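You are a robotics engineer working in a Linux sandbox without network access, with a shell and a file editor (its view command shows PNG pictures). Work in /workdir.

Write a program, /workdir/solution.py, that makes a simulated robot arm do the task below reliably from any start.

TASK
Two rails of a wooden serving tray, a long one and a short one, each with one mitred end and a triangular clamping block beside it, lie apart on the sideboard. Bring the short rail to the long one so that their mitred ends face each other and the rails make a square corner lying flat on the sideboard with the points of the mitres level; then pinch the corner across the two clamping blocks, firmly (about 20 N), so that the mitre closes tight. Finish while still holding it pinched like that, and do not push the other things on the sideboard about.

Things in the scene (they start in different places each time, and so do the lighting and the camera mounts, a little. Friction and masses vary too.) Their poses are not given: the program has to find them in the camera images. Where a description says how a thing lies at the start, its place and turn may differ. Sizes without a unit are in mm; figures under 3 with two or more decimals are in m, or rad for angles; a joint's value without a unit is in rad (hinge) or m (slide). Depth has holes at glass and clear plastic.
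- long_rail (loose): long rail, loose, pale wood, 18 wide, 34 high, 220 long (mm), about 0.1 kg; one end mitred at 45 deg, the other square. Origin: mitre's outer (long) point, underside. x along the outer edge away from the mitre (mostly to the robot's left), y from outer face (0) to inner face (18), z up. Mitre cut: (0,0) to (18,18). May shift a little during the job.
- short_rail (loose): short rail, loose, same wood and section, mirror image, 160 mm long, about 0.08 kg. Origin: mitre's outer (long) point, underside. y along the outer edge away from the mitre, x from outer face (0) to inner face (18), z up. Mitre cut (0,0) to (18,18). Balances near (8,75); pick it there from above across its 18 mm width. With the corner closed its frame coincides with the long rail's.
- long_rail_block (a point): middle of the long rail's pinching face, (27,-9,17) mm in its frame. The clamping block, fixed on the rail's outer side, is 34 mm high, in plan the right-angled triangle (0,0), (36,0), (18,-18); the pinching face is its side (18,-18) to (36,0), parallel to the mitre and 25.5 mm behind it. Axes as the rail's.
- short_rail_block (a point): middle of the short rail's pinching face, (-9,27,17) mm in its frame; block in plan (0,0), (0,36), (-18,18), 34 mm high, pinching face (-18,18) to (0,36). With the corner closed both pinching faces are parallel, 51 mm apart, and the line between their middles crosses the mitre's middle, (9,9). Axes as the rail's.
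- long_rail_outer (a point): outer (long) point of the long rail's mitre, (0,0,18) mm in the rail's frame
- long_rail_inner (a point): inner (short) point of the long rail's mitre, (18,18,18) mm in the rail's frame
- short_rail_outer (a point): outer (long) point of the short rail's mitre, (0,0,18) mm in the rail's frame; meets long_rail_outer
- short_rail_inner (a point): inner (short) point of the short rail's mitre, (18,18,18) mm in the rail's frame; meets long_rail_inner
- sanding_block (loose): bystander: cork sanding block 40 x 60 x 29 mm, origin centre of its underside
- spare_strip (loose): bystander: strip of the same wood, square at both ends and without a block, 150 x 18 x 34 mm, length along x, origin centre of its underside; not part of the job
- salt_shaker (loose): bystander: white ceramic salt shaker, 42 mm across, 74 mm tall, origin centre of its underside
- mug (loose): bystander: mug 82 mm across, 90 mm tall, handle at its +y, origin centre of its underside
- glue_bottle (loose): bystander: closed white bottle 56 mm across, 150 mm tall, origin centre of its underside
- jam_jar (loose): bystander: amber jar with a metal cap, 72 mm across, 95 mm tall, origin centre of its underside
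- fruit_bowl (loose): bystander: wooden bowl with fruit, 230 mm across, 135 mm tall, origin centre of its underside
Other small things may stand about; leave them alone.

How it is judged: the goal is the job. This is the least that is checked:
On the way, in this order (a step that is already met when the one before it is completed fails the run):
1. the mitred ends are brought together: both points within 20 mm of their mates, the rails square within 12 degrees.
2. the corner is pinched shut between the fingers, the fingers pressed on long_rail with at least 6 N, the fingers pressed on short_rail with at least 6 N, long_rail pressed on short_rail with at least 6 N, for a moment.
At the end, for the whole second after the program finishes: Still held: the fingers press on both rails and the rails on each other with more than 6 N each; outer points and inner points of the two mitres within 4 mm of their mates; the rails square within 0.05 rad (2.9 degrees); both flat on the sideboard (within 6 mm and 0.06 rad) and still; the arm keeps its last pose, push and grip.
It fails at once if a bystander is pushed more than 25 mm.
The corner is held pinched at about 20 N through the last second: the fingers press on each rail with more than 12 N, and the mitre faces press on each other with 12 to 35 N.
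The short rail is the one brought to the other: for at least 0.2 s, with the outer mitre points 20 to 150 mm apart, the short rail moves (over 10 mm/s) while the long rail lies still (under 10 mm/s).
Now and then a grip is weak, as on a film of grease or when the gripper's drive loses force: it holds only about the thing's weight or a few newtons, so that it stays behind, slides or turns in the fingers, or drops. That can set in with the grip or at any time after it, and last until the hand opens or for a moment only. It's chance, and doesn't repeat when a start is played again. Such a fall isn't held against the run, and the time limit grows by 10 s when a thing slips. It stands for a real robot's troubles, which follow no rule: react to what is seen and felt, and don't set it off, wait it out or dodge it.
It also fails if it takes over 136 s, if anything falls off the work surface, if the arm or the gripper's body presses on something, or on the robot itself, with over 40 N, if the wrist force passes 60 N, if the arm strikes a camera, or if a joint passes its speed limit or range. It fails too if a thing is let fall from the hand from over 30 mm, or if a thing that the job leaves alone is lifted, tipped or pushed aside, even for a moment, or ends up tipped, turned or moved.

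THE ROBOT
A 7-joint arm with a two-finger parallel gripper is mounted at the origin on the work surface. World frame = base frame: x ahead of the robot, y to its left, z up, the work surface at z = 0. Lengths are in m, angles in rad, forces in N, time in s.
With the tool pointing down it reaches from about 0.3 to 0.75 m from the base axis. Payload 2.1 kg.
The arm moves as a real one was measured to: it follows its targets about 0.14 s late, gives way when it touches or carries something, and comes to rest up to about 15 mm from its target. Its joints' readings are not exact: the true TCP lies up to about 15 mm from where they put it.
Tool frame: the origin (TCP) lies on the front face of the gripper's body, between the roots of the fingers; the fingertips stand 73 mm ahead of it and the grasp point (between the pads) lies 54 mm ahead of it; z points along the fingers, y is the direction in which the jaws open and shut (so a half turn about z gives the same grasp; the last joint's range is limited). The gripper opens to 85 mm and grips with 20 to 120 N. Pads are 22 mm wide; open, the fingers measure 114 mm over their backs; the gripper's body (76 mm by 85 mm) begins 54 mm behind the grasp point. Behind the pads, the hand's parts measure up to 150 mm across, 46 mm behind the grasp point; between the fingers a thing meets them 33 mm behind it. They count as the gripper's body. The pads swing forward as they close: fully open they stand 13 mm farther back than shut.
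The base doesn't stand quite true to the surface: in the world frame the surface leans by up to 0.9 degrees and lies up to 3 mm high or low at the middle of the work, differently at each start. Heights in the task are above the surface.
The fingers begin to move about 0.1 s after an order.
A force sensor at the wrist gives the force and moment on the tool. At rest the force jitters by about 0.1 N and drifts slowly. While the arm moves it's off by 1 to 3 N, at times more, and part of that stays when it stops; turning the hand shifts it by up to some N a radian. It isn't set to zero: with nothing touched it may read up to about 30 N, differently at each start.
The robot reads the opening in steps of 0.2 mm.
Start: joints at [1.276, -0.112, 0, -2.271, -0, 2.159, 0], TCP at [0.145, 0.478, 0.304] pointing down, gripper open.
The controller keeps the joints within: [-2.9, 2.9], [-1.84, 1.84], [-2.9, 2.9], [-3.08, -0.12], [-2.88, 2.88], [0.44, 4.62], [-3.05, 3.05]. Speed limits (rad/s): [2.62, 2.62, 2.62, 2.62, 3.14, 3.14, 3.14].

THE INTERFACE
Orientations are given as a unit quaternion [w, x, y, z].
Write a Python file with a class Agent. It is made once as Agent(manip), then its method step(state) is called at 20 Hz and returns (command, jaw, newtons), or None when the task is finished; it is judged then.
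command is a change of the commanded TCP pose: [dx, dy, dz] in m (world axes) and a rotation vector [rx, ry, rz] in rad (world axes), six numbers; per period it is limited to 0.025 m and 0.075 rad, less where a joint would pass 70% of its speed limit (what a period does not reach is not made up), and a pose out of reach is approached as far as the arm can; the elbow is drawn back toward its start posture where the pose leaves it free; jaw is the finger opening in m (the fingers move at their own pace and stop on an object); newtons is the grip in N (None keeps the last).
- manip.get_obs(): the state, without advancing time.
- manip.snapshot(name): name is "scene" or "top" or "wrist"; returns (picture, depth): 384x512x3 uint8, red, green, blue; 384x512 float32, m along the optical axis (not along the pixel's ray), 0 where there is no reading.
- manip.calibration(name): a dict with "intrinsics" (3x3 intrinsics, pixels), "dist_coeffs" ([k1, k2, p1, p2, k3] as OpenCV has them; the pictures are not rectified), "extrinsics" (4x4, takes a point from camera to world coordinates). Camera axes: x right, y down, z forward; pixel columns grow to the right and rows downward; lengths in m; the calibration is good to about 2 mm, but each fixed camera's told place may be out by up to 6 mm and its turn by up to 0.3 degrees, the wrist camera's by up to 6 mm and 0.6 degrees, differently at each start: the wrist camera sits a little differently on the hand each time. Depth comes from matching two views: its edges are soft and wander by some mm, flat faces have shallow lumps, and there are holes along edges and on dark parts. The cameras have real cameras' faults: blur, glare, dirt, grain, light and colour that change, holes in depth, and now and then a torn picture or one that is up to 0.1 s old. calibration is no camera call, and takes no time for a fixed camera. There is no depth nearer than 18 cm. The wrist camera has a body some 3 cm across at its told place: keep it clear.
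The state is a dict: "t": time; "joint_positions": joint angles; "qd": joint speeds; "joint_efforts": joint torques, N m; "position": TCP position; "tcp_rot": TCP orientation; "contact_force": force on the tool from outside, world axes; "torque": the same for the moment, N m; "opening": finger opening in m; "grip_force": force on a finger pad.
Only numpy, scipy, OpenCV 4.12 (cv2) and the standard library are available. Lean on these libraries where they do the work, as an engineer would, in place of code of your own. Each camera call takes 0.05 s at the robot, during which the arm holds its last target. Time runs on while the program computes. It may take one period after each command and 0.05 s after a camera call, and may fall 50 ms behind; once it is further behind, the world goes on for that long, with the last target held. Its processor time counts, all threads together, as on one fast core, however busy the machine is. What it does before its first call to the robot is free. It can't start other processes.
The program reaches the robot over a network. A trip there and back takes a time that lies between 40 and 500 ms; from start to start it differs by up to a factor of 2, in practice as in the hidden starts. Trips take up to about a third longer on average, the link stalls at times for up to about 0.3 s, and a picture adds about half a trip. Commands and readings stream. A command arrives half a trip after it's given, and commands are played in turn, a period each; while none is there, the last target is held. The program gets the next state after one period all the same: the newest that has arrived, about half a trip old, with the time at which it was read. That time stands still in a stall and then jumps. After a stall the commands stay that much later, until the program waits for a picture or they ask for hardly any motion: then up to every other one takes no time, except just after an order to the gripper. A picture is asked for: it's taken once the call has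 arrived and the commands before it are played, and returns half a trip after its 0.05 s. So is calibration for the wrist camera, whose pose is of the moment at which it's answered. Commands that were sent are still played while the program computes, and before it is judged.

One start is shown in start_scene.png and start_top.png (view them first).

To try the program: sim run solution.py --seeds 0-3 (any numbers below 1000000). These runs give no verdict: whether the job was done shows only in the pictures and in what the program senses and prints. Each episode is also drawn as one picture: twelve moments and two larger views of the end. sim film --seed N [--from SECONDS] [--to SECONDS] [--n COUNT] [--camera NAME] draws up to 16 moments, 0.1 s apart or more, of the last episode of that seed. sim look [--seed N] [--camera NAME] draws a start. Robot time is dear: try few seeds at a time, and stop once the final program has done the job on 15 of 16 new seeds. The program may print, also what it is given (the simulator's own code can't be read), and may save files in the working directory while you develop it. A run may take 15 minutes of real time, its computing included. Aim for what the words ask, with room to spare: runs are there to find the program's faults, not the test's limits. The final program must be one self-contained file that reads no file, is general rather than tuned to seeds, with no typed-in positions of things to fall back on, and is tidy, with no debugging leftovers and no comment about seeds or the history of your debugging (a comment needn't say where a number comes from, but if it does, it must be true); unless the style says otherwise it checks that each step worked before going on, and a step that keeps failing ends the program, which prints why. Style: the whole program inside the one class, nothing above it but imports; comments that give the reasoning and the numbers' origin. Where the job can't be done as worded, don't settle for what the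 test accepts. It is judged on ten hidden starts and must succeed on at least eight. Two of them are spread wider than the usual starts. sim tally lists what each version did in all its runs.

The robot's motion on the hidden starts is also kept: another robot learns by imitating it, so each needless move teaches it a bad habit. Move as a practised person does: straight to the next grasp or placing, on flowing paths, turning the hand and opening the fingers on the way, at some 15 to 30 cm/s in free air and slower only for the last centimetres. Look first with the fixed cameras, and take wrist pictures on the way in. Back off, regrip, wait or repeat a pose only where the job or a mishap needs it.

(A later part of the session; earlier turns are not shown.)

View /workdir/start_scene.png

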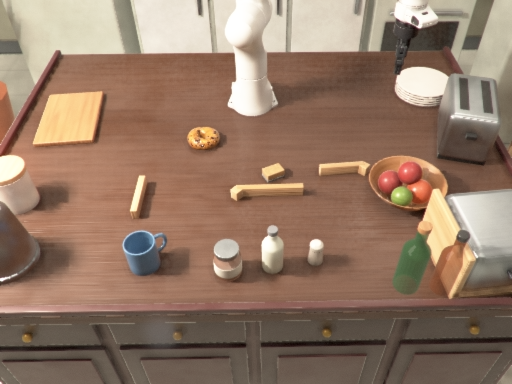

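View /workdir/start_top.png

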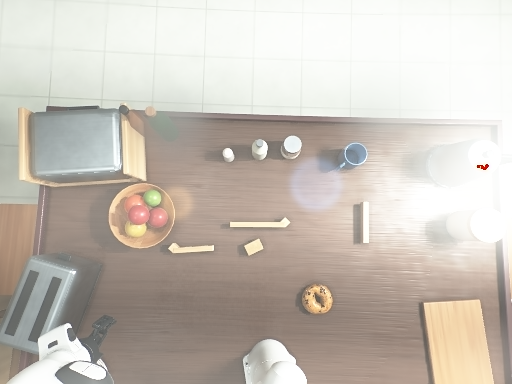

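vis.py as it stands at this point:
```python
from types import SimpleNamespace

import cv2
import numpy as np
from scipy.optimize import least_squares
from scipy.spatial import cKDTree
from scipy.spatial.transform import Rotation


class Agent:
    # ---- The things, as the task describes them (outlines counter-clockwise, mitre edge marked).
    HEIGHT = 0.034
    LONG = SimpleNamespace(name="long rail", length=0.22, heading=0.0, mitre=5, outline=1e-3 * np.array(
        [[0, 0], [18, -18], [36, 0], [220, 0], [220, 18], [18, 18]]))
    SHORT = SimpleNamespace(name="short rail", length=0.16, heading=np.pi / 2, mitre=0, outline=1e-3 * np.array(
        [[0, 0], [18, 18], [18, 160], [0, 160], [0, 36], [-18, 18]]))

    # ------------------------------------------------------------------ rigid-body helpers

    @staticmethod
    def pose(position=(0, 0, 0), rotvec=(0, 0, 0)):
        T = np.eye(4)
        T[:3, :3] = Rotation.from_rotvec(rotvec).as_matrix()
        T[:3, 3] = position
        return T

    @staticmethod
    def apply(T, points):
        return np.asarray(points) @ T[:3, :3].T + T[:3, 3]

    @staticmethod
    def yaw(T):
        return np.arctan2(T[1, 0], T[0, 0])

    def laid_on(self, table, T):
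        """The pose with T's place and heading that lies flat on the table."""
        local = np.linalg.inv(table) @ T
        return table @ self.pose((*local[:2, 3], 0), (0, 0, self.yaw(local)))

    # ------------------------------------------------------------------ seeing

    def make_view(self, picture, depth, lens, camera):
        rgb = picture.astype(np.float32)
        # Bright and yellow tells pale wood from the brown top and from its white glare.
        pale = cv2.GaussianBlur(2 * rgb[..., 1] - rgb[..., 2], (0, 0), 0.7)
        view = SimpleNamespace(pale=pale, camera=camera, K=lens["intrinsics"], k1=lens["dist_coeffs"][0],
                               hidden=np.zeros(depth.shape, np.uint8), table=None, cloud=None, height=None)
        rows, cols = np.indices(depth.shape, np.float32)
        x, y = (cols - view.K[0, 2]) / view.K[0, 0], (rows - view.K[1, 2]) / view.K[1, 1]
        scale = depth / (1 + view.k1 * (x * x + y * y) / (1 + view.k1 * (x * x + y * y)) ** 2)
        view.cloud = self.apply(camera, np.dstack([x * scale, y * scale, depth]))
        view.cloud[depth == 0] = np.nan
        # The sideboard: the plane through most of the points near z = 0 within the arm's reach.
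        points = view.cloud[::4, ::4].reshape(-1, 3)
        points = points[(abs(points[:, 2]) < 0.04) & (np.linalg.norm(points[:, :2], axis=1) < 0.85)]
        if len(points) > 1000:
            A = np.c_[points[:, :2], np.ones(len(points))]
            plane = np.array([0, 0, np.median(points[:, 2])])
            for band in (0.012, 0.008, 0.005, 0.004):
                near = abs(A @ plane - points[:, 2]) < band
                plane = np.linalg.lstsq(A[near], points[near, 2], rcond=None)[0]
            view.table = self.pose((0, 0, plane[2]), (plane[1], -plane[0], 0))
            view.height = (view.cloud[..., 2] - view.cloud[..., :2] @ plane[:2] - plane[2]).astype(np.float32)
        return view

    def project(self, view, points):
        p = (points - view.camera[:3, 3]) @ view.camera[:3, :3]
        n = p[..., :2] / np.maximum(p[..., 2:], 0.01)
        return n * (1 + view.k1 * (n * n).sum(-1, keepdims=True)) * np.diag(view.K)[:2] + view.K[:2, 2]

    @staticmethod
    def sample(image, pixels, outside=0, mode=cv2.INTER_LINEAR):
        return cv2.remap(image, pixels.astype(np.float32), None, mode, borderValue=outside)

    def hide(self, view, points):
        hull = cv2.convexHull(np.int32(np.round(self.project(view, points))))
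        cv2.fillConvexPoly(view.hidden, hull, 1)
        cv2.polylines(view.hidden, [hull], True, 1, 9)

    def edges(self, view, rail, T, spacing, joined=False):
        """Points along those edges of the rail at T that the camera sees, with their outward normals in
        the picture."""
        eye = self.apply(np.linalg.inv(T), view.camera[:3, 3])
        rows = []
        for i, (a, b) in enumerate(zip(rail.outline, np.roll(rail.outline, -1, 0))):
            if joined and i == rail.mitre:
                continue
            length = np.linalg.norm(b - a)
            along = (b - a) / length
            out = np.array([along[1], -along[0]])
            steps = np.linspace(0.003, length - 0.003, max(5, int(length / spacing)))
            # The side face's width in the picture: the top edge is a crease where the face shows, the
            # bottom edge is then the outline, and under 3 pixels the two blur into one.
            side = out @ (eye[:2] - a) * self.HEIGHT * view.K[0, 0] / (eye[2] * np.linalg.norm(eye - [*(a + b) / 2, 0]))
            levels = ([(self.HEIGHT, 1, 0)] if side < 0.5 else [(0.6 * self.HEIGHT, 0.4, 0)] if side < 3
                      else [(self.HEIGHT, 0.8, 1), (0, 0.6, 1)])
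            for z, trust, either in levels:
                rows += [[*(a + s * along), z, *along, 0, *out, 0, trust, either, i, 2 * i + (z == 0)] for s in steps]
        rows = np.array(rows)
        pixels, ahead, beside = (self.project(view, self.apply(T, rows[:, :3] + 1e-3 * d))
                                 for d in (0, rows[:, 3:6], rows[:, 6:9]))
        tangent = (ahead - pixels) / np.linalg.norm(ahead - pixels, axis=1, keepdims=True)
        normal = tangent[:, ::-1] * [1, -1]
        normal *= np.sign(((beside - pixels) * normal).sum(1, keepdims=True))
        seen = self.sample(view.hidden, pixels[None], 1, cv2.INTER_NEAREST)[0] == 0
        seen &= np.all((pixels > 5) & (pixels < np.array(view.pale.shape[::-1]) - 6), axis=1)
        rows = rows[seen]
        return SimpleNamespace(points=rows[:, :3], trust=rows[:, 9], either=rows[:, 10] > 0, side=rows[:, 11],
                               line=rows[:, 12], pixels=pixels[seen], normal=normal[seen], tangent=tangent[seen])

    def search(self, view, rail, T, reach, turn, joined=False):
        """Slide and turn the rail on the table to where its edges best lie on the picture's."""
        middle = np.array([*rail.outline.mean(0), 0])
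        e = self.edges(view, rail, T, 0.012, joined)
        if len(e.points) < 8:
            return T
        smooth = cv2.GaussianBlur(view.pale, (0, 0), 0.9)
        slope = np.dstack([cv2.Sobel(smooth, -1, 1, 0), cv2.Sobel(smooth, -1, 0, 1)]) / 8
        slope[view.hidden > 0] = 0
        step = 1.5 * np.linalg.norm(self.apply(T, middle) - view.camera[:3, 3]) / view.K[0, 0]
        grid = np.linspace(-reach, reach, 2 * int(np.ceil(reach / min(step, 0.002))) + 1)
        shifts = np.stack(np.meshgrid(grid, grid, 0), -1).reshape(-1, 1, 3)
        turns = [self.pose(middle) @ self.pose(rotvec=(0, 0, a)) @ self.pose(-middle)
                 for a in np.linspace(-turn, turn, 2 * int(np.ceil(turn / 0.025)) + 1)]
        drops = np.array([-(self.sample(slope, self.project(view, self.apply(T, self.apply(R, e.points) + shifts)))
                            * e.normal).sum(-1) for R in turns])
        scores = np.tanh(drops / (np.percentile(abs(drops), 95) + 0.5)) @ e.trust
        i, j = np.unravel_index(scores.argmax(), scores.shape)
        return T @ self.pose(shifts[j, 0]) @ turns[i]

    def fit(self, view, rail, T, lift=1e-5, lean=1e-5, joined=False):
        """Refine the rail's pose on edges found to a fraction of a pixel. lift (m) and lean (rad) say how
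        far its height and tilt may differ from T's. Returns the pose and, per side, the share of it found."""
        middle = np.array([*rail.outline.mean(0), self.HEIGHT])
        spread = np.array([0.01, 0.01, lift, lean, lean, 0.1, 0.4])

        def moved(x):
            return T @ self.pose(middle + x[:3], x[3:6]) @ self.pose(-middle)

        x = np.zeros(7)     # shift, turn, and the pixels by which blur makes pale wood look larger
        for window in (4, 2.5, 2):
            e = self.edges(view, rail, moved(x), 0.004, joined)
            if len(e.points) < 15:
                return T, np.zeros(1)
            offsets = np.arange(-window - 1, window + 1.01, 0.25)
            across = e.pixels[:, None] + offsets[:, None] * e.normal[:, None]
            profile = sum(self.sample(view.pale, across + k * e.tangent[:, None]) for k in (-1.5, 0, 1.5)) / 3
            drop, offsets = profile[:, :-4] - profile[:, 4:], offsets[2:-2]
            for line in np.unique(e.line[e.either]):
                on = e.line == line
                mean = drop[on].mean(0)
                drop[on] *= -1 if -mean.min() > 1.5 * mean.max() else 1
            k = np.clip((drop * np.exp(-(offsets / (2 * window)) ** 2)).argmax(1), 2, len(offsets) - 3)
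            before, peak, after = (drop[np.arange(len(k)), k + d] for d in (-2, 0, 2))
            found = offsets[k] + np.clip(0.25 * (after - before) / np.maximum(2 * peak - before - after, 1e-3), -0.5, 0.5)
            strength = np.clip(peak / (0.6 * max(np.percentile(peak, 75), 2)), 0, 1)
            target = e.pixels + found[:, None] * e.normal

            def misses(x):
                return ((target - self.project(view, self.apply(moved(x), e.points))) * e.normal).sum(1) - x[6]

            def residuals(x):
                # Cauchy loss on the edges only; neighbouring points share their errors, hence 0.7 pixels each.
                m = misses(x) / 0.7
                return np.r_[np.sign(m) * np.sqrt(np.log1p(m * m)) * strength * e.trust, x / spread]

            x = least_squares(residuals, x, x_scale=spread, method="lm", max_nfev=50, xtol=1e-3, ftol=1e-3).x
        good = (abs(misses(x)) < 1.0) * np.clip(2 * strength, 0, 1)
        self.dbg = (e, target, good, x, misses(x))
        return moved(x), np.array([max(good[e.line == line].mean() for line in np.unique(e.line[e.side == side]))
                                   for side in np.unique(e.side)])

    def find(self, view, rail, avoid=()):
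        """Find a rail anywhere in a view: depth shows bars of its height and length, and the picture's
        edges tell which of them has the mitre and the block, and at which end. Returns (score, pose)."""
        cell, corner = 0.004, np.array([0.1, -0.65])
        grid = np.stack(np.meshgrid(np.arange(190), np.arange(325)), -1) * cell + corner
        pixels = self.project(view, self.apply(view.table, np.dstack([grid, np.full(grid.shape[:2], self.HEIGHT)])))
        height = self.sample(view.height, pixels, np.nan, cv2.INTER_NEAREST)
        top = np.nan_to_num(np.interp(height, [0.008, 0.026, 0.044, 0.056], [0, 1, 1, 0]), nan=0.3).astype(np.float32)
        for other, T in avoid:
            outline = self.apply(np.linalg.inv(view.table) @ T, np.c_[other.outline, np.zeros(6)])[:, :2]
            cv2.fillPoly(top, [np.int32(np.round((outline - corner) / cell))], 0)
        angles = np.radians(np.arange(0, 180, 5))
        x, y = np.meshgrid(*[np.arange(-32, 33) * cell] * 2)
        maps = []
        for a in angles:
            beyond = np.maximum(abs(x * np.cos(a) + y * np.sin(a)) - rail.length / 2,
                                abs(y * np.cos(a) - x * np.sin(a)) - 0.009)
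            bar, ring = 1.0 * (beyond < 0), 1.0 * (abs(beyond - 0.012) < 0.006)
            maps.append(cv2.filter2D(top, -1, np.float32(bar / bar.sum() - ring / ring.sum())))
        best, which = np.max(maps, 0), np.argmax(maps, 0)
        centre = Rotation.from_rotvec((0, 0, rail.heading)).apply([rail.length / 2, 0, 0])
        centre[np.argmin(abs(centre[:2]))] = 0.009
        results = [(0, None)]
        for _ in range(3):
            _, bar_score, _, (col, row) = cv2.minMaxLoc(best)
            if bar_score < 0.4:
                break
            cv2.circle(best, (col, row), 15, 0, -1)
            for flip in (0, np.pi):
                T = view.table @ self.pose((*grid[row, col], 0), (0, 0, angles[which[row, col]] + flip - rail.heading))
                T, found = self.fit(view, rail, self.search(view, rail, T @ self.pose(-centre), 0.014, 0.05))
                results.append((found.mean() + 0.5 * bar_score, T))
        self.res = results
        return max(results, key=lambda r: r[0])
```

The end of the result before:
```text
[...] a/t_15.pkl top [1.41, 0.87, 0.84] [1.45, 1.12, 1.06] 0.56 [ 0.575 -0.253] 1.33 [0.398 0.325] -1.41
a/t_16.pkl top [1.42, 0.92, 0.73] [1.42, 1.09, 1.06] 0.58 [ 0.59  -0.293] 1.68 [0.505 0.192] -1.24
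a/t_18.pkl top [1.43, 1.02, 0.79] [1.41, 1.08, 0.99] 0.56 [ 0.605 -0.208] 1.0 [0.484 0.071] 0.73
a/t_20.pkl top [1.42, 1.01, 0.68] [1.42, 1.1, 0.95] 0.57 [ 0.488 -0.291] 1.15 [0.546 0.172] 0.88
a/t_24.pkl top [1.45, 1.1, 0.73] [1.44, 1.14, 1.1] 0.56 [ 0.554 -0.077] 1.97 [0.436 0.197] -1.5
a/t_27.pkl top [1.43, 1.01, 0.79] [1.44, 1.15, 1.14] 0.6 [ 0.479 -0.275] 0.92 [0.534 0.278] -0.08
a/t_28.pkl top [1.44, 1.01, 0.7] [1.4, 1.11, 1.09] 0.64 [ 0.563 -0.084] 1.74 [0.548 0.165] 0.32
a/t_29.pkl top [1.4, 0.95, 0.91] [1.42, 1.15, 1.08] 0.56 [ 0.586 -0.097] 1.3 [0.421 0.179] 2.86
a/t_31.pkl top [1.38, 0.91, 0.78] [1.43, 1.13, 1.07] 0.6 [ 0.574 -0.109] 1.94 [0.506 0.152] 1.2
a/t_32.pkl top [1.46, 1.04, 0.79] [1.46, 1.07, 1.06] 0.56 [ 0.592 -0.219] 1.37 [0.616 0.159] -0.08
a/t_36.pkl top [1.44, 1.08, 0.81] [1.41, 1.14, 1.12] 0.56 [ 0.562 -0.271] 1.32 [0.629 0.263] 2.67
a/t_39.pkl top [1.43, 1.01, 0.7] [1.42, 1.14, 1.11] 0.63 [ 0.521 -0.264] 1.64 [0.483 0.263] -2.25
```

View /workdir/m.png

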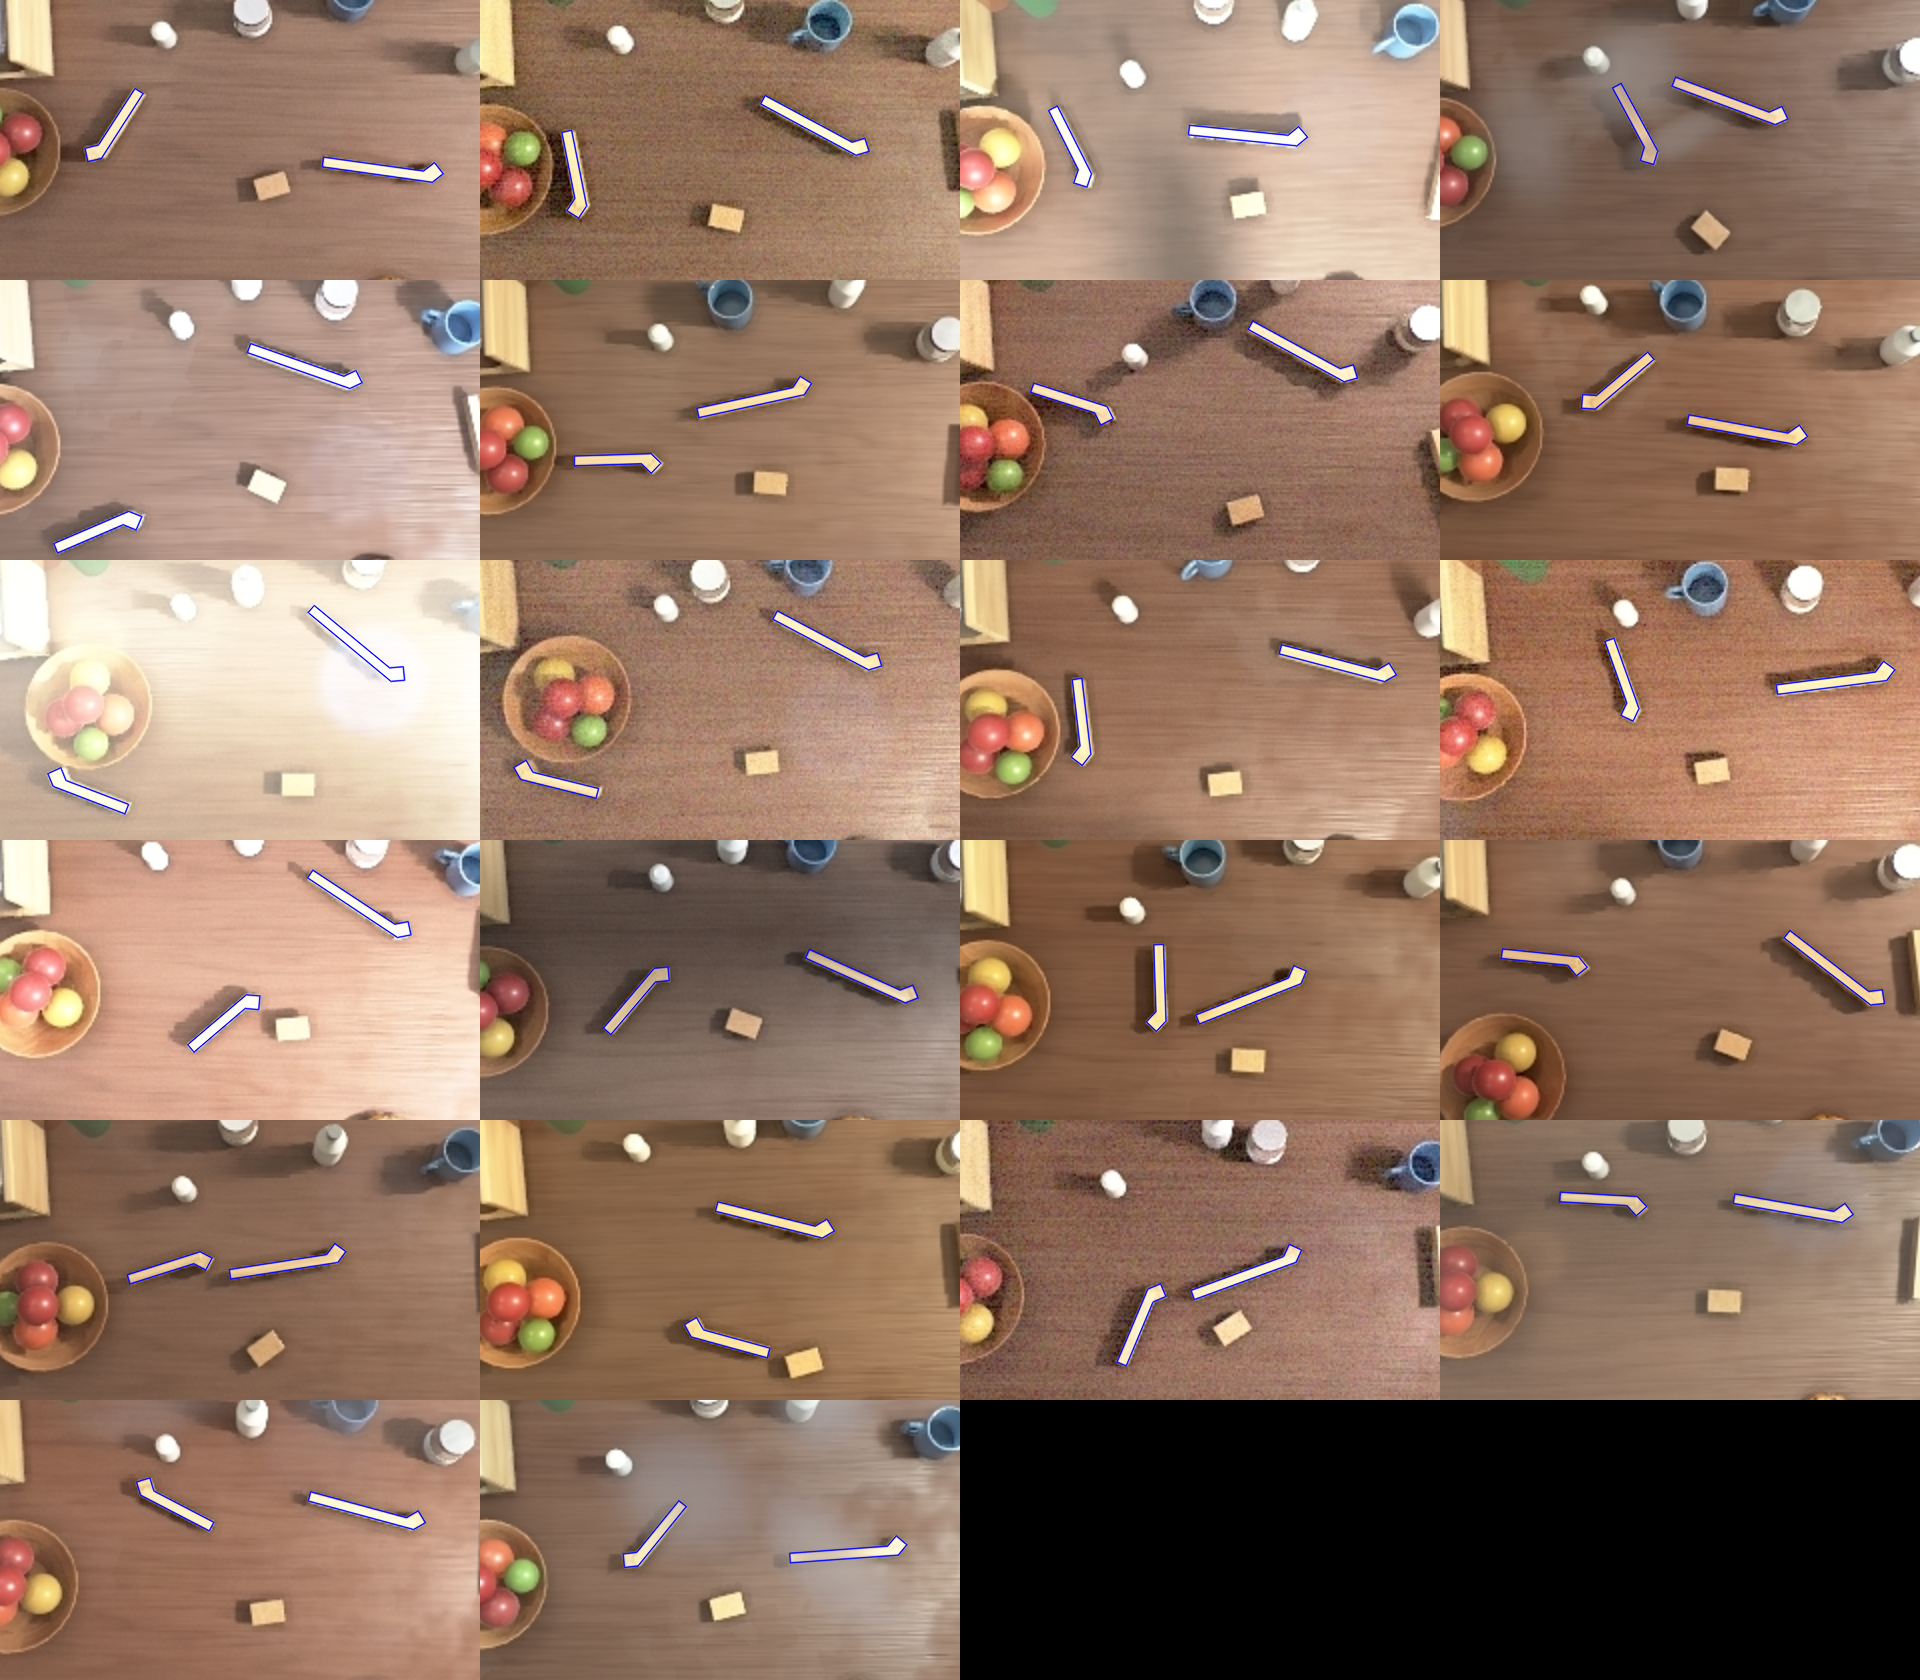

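```bash
cd /workdir; cat > t2.py <<'E'
import os;os.environ['OPENBLAS_NUM_THREADS']='1'
import pickle,glob,time,numpy as np,cv2
from vis import *
np.set_printoptions(precision=4,suppress=True,linewidth=170)
a=Agent.__new__(Agent);ims=[]
def hand(v,tcp,w):
    tip=.073-.013*(w/.085)**2
    for s in (-1,1):
        P=[(x,s*y,z) for x,y,z in [(-.011,w/2,tip),(-.011,w/2+.009,tip),(.011,w/2,tip),(.011,w/2,tip-.04),(-.014,w/2+.033,tip-.047),(-.016,.071,-.025),(-.018,.005,-.03),(-.018,w/2-.004,tip-.042),(.014,.075,-.03)]]
        a.hide(v,a.apply(tcp,P))
    a.hide(v,a.apply(tcp,[(x,s*y,z) for s in(-1,1) for x,y,z in [(-.022,.04,0),(-.036,.02,-.015),(-.03,.045,-.05),(.03,.05,-.03)]]))
def draw(im,v):
    e,tg,good,x,m=a.dbg;b=cv2.resize(im[...,::-1],None,fx=2,fy=2,interpolation=cv2.INTER_CUBIC)
    cs,_=cv2.findContours(cv2.resize(v.hidden,None,fx=2,fy=2),cv2.RETR_LIST,cv2.CHAIN_APPROX_NONE);cv2.drawContours(b,cs,-1,(255,200,0),1)
    for p,g in zip(tg,good):cv2.circle(b,np.int32((p*2+.5)*8),8,(0,200,0) if g>.5 else (0,0,255),-1,cv2.LINE_AA,3)
    return b
for f,(L,S) in zip(sorted(glob.glob('data/a_*')),[([.61,-.063,1.8],[.458,.216,.04]),([.593,-.138,1.22],[.355,.268,.39])]):
    log,pics=pickle.load(open(f,'rb'))
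    for i,((im,dep),st,c) in enumerate(pics):
        t0=time.time();v=a.make_view(im,dep,c,c['extrinsics']);tcp=a.pose(st['position'],Rotation.from_quat(st['tcp_rot'],scalar_first=True).as_rotvec())
        hand(v,tcp,st['opening'])
        r,p=(a.SHORT,S) if i<2 else (a.LONG,L)
        T=a.search(v,r,a.laid_on(v.table,a.pose((*p[:2],0),(0,0,p[2]))),.028,.05)
        T1,g1=a.fit(v,r,T);x1=a.dbg[3];ims.append(draw(im,v));t1=time.time()-t0
        T2,g2=a.fit(v,r,T1,.005)
        print(i,'tilt',v.table[:2,2],'T',T1[:3,3],round(a.yaw(T1),4),g1.round(2),'bias',x1[6].round(2),'| free',(T2[:3,3]-T1[:3,3])*1e3,a.dbg[3][6].round(2),round(t1,2))
cv2.imwrite('m.png',np.vstack([np.hstack([ims[i],ims[i+5]]) for i in (1,3,4)]))
E
python3 t2.py
```

View /workdir/m.png

```text
0 tilt [-0.0055 -0.0237] T [0.4504 0.2442 0.0013] 0.0086 [0.9  0.59 1.  ] bias -0.14 | free [ 1.6179  0.0841 -2.7177] -0.08 0.09
1 tilt [-0.0058 -0.0233] T [0.4438 0.2362 0.001 ] -0.0034 [1.   0.63 1.  ] bias -0.26 | free [-1.3677  0.0187  1.5114] -0.29 0.07
2 tilt [-0.0103 -0.0183] T [ 0.5834 -0.0852 -0.0017] 1.6632 [0.53 0.69 0.35] bias -0.41 | free [-3.4782  8.034  -5.8927] -0.44 0.11
3 tilt [-0.0103 -0.0171] T [ 0.5861 -0.0887 -0.0018] 1.6986 [0.57 0.35] bias 0.32 | free [-0.8802 -0.1257  0.6103] 0.34 0.06
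4 tilt [-0.0117 -0.0155] T [ 0.6346 -0.0277 -0.0003] 1.8783 [0.67 0.   0.18 0.33 0.67] bias -0.18 | free [ 0.436   0.4376 -0.7338] -0.08 0.07
0 tilt [ 0.0044 -0.0044] T [0.3886 0.2483 0.0017] 0.4747 [0.33 0.33 0.2  0.32 0.5  0.24] bias 0.38 | free [ 1.2521 -0.7336  1.5097] 0.22 0.1
1 tilt [ 0.0038 -0.0038] T [0.343  0.262  0.0019] 0.4104 [0.33 0.28 0.4  0.35 0.5  0.33] bias 0.04 | free [1.2919 0.4316 0.7284] -0.0 0.09
2 tilt [-0.0043  0.0011] T [ 0.5984 -0.1419  0.0023] 1.2138 [0.33 0.6  0.85] bias 0.01 | free [ 2.6816 -6.5127  2.0706] 0.11 0.06
3 tilt [-0.0044  0.0018] T [ 0.593  -0.138   0.0023] 1.22 [0.] bias 0.11 | free [0. 0. 0.] 0.11 0.03
4 tilt [-0.0039  0.0037] T [ 0.5768 -0.1209  0.002 ] 1.2715 [0.39 0.2  0.34 0.38 0.5 ] bias 0.06 | free [-0.2232 -0.9908  0.2947] 0.03 0.09
```

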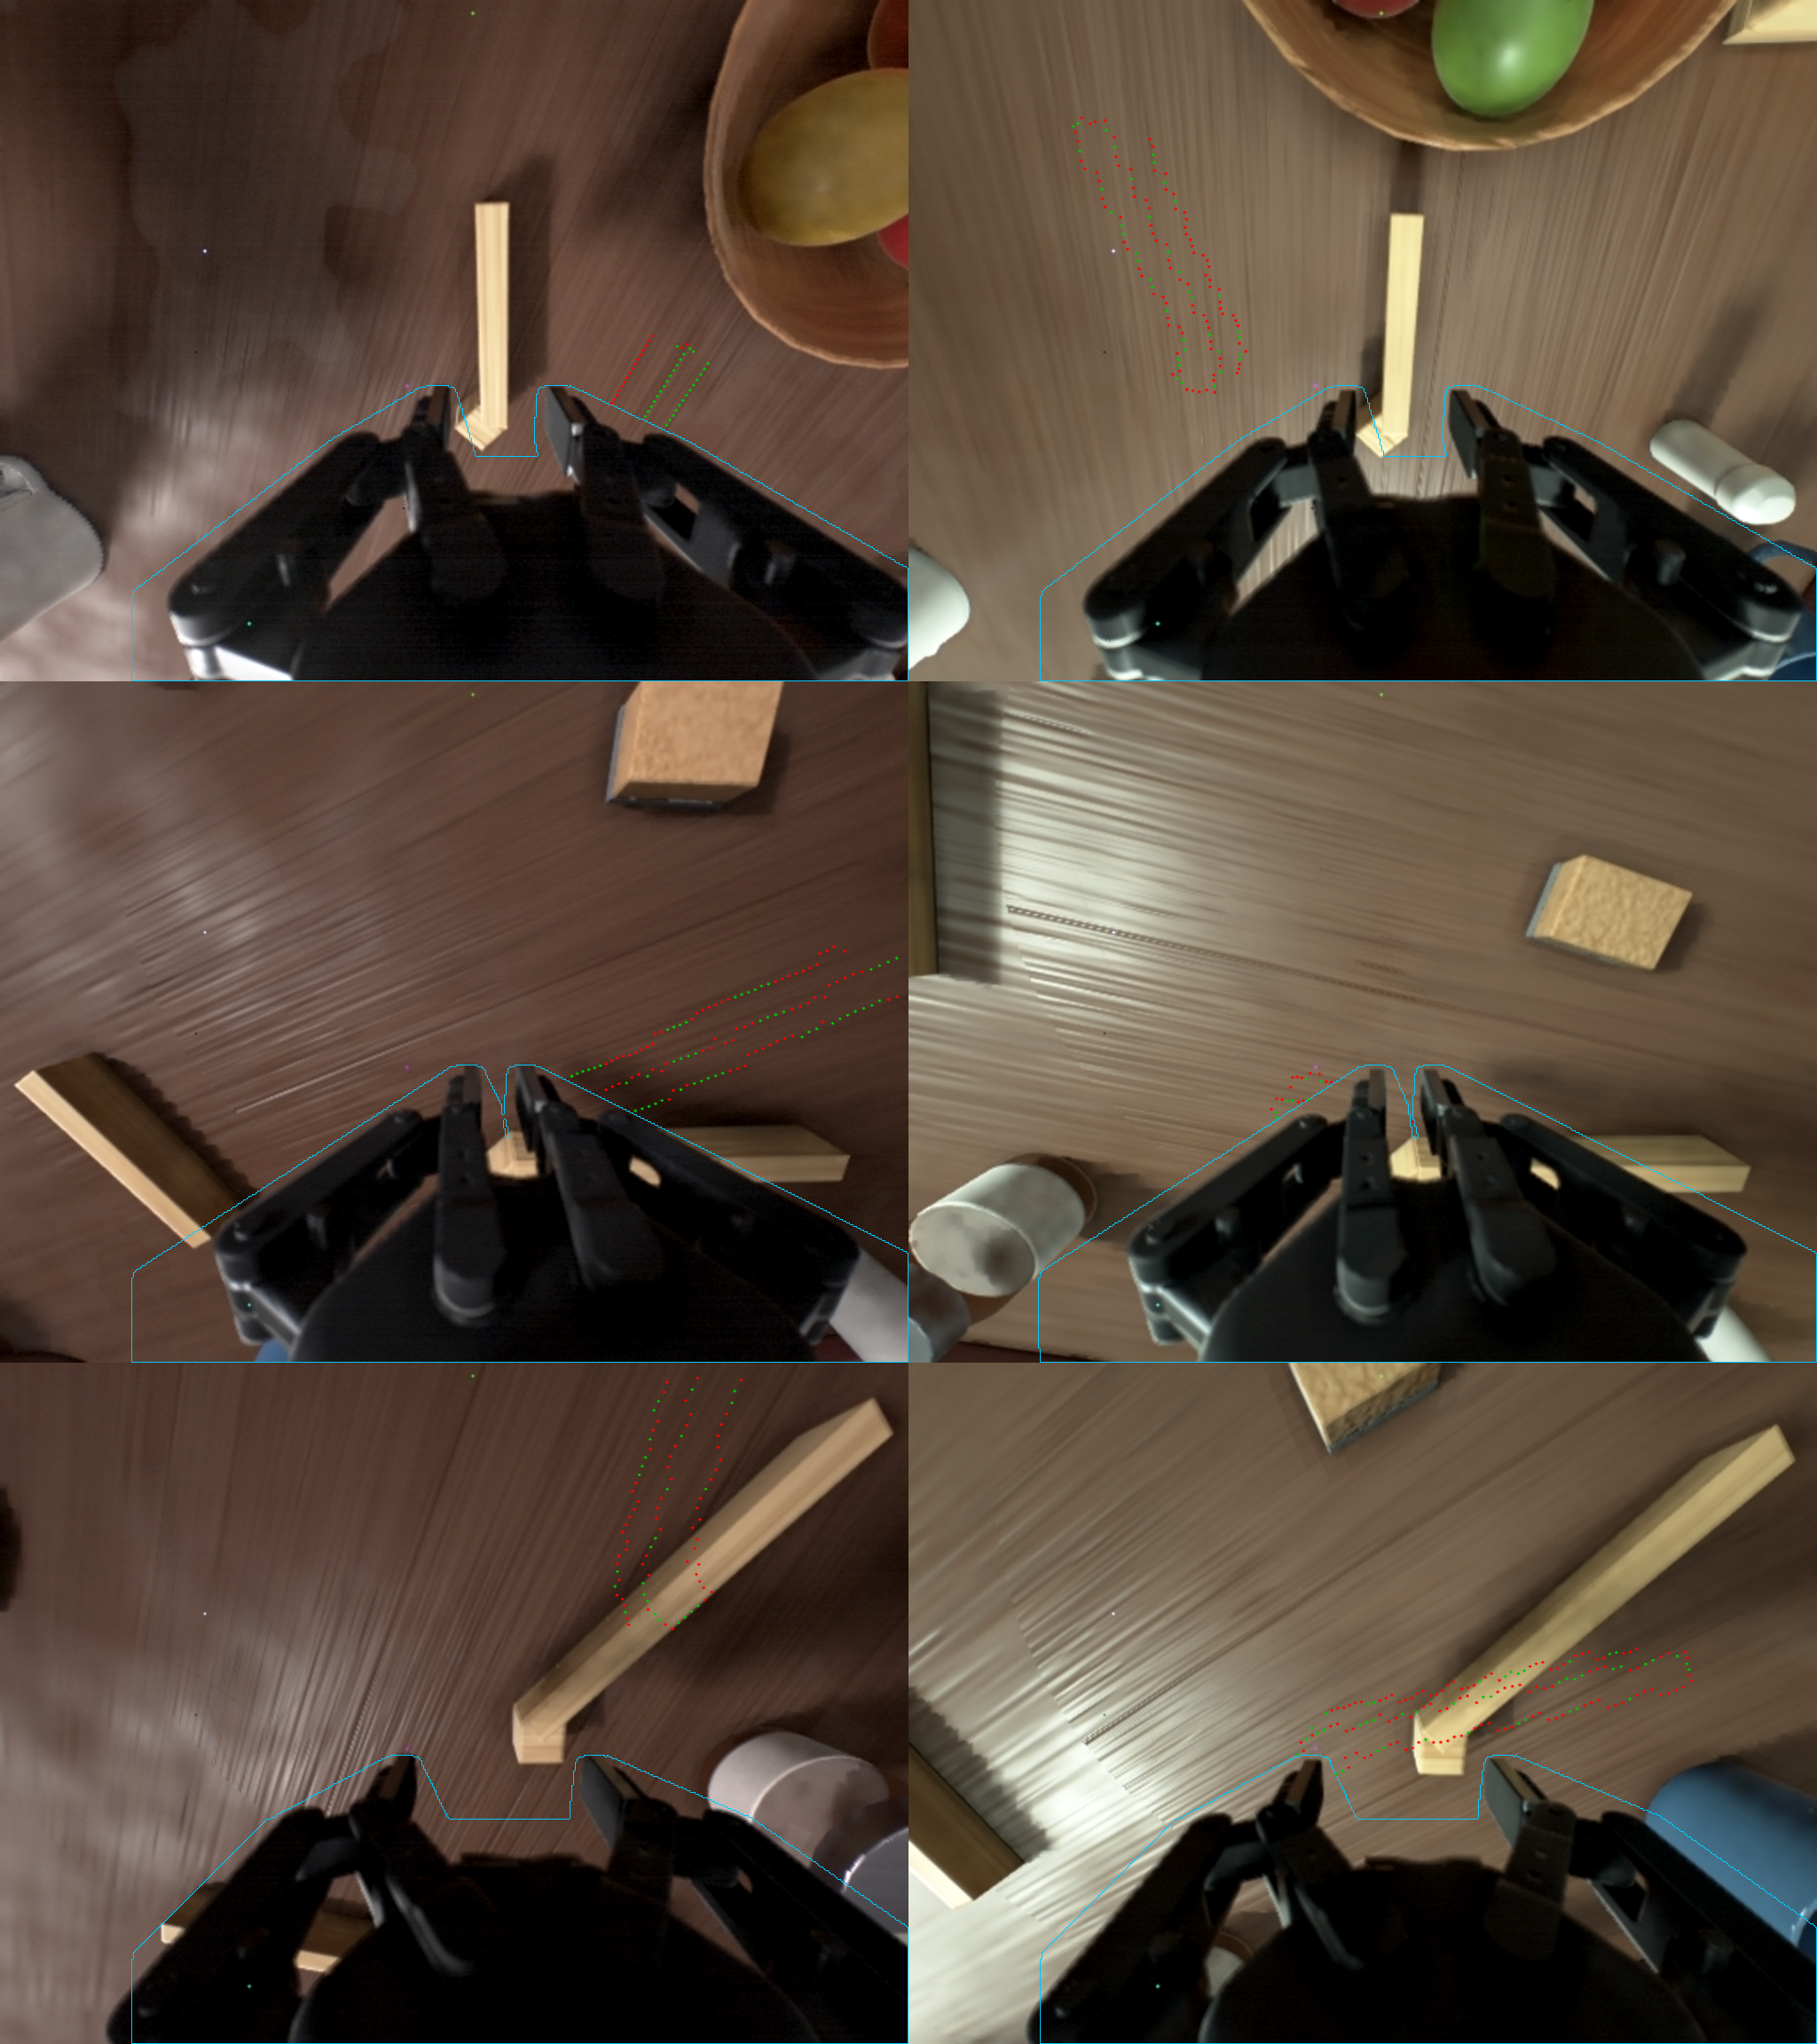

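```bash
cd /workdir; python3 - <<'E'
s=open('t2.py').read()
s=s.replace("[([.61,-.063,1.8],[.458,.216,.04]),([.593,-.138,1.22],[.355,.268,.39])]","[([.61,-.063,1.8],[.458,.216,.04]),([.593,-.138,1.22],[.355,.268,.39])][::-1]")
i=s.index("    for s in (-1,1):");j=s.index("def draw")
s=s[:i]+'''    h=w/2
    for s in (-1,1):
      for P in ([(x,y,z) for x in (-.011,.011) for y,z in [(h,tip),(h+.008,tip),(h,tip-.038),(h+.015,tip-.038)]],
                [(x,y,z) for x in (-.018,.018) for y,z in [(h+.001,tip-.044),(h+.014,tip-.044),(.007,-.03),(.02,-.03)]],
                [(x,y,z) for x in (-.008,.012) for y,z in [(h+.01,tip-.035),(h+.033,tip-.047),(.069,-.025),(.02,-.035)]],
                [(x,y,z) for x,y,z in [(-.015,0,0),(-.015,.04,0),(-.035,0,-.03),(-.025,.04,-.04),(.03,.05,-.03),(.03,0,-.03)]]):
        a.hide(v,a.apply(tcp,np.array(P)*[1,s,1]))
'''+s[j:]
open('t2.py','w').write(s)
s=open('vis.py').read()
s=s.replace("0.6 * max(np.percentile(peak, 75), 2))","max(0.6 * np.percentile(peak, 75), 12))").replace("1, 9)","1, 7)")
open('vis.py','w').write(s)
E
python3 t2.py
```

View /workdir/m.png

```text
0 tilt [-0.0055 -0.0237] T [0.3532 0.2804 0.0016] 0.3968 [1. 1. 1. 1. 1. 1.] bias 0.09 | free [ 0.1713 -0.1776 -1.1215] 0.14 0.08
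1 tilt [-0.0058 -0.0233] T [0.3533 0.2801 0.0015] 0.3983 [1. 1. 1. 1. 1. 1.] bias -0.01 | free [ 0.1006 -0.1378 -0.6613] 0.03 0.09
2 tilt [-0.0103 -0.0183] T [ 0.5976 -0.1276 -0.0023] 1.2239 [1.   1.   0.81 1.   1.   1.  ] bias -0.0 | free [ 0.2605  0.0684 -0.2669] 0.02 0.07
3 tilt [-0.0103 -0.0171] T [ 0.598  -0.1284 -0.0023] 1.2277 [0.71 1.   0.8  1.  ] bias 0.11 | free [ 0.5664  2.2652 -1.96  ] 0.2 0.07
4 tilt [-0.0117 -0.0155] T [ 0.6005 -0.1258 -0.0022] 1.2238 [1.   1.   1.   1.   0.99 1.  ] bias 0.11 | free [-0.1223 -0.092   0.1971] 0.08 0.11
0 tilt [ 0.0044 -0.0044] T [0.4582 0.2232 0.0013] 0.0524 [1. 1. 1. 1. 1. 1.] bias -0.02 | free [-0.0423  0.0939  0.4628] -0.07 0.08
1 tilt [ 0.0038 -0.0038] T [0.4584 0.2227 0.0013] 0.0525 [1. 1. 1. 1. 1. 1.] bias -0.05 | free [-0.0382  0.0339  0.2036] -0.07 0.08
2 tilt [-0.0043  0.0011] T [ 0.6166 -0.058   0.0023] 1.8154 [1.   1.   0.86 1.   0.92 1.  ] bias 0.09 | free [ 0.0129  0.0678 -0.1088] 0.09 0.08
3 tilt [-0.0044  0.0018] T [ 0.6167 -0.0583  0.0022] 1.8161 [0.75 1.   0.83 1.  ] bias 0.28 | free [-1.211   3.9471 -3.3888] 0.38 0.07
4 tilt [-0.0039  0.0037] T [ 0.6163 -0.0572  0.0019] 1.8144 [1. 1. 1. 1. 1. 1.] bias 0.24 | free [-0.1452 -0.555   0.6799] 0.16 0.11
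```

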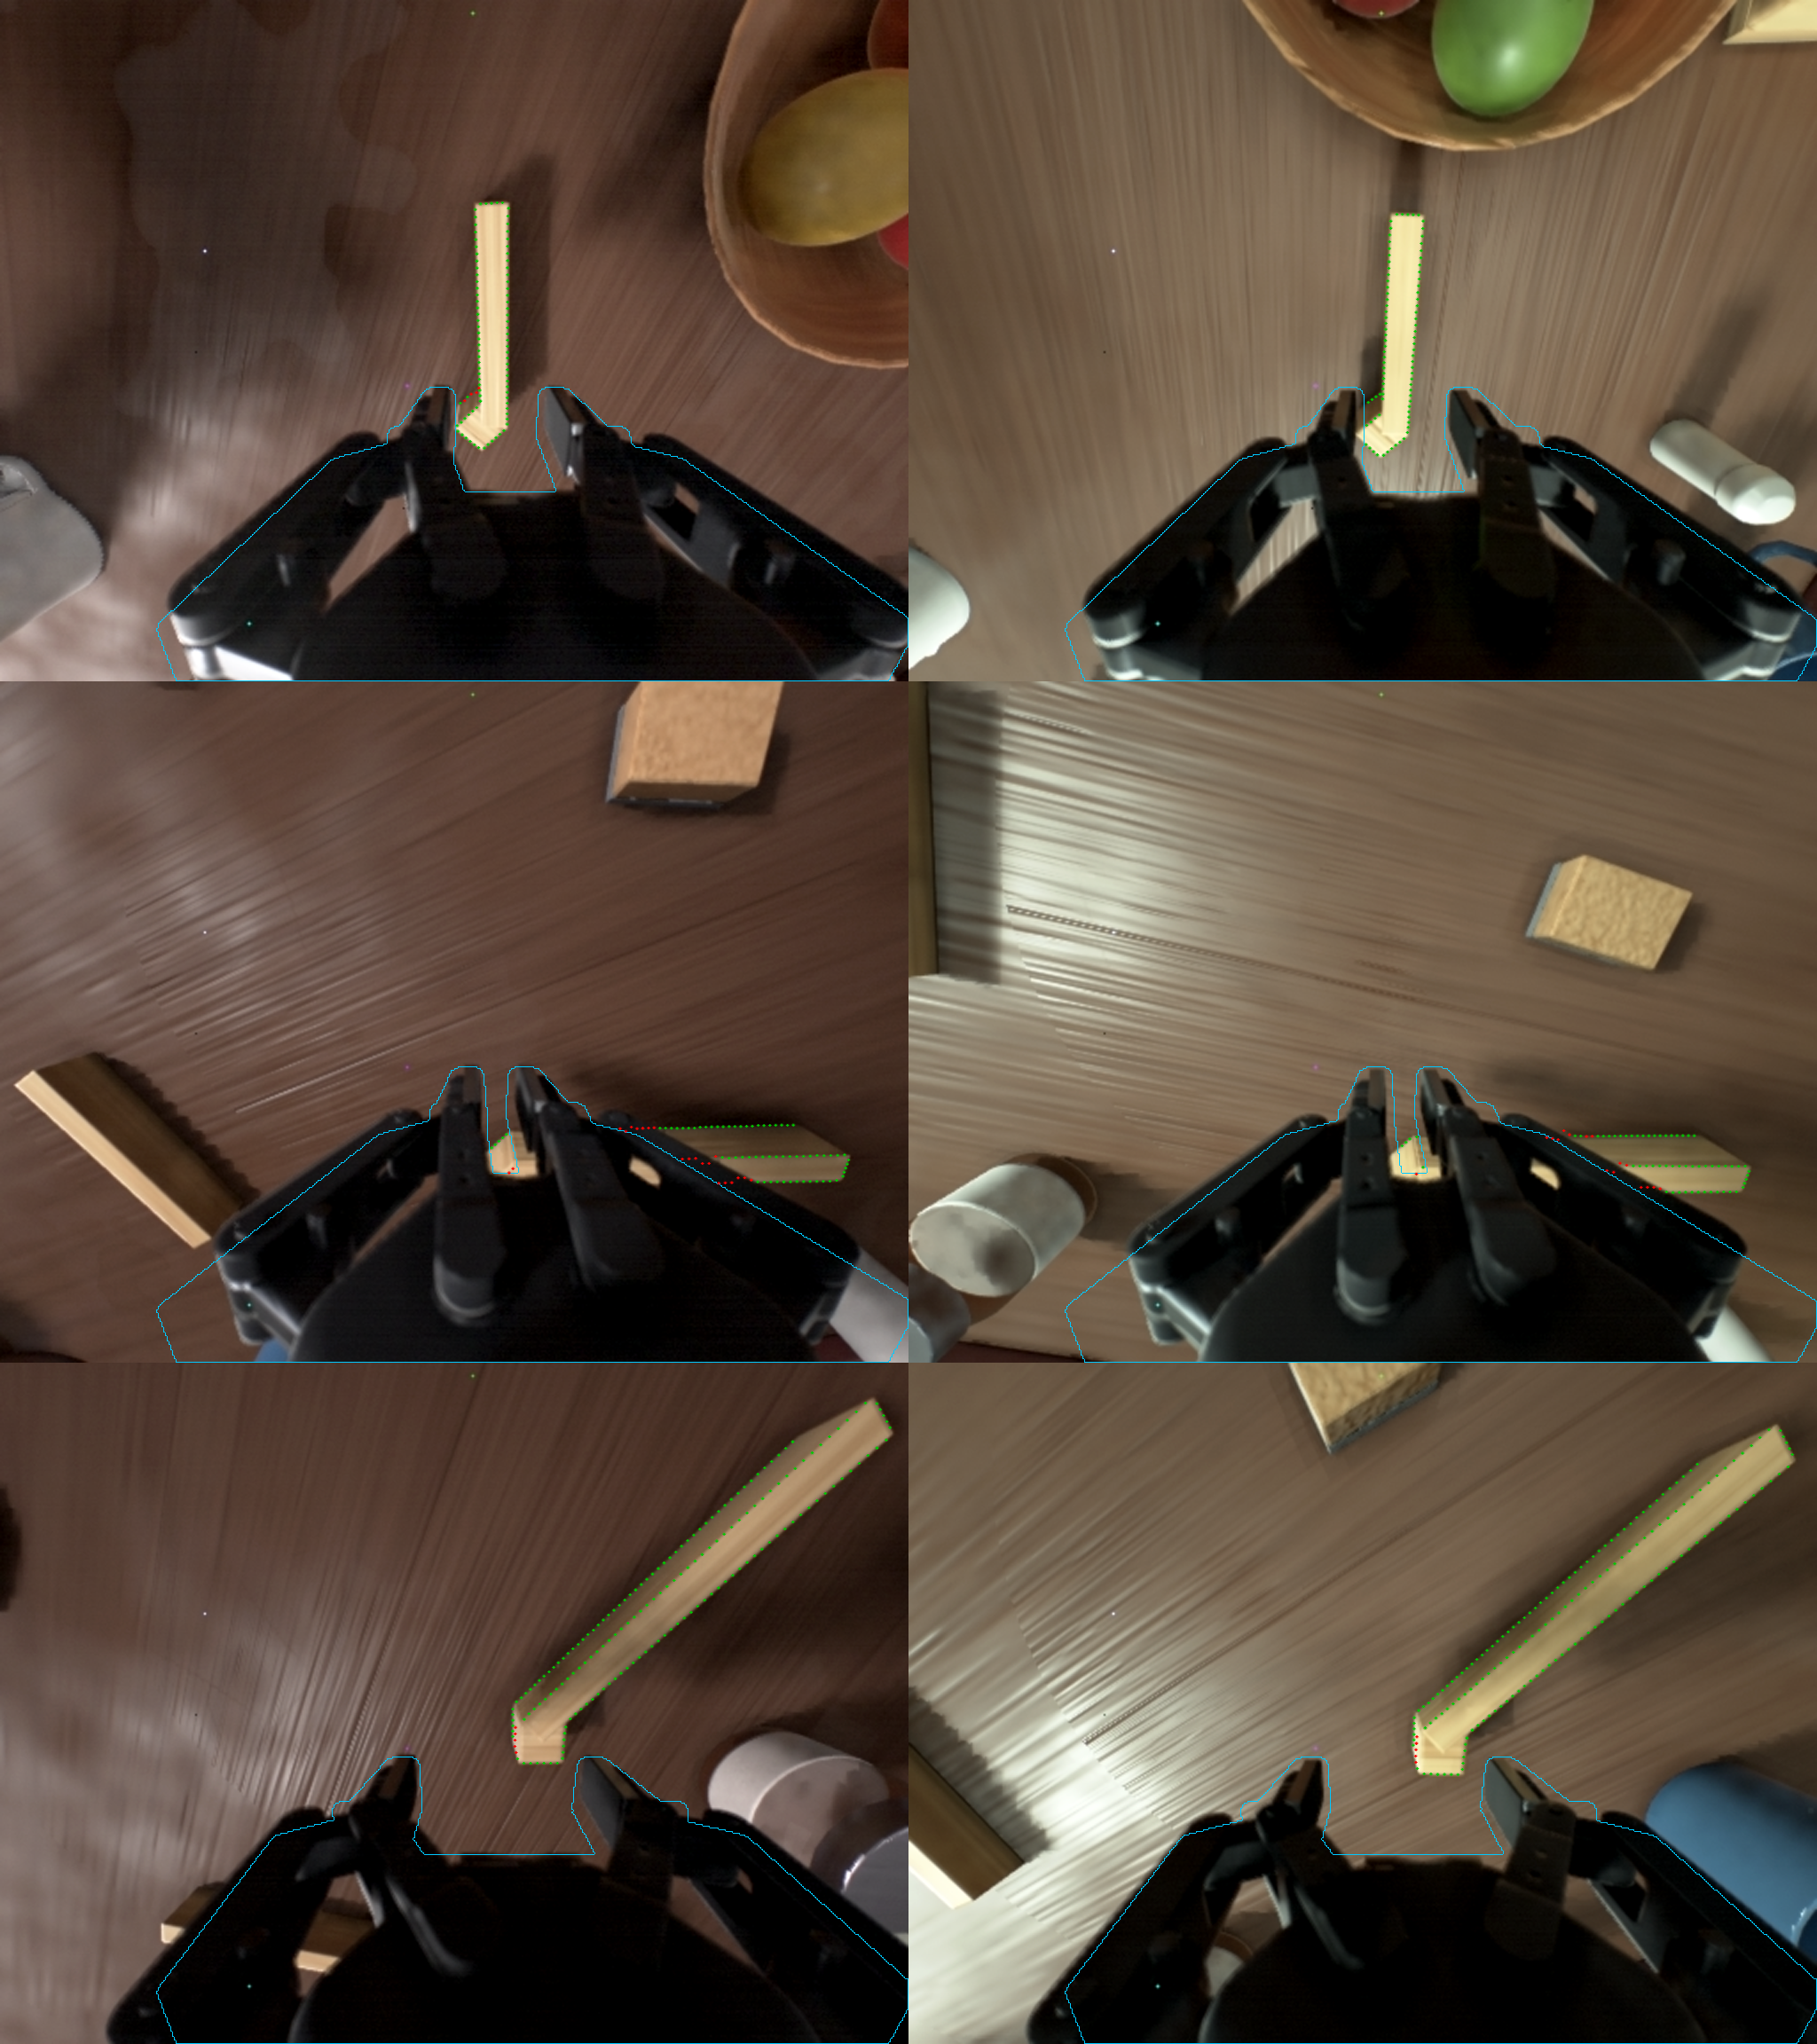

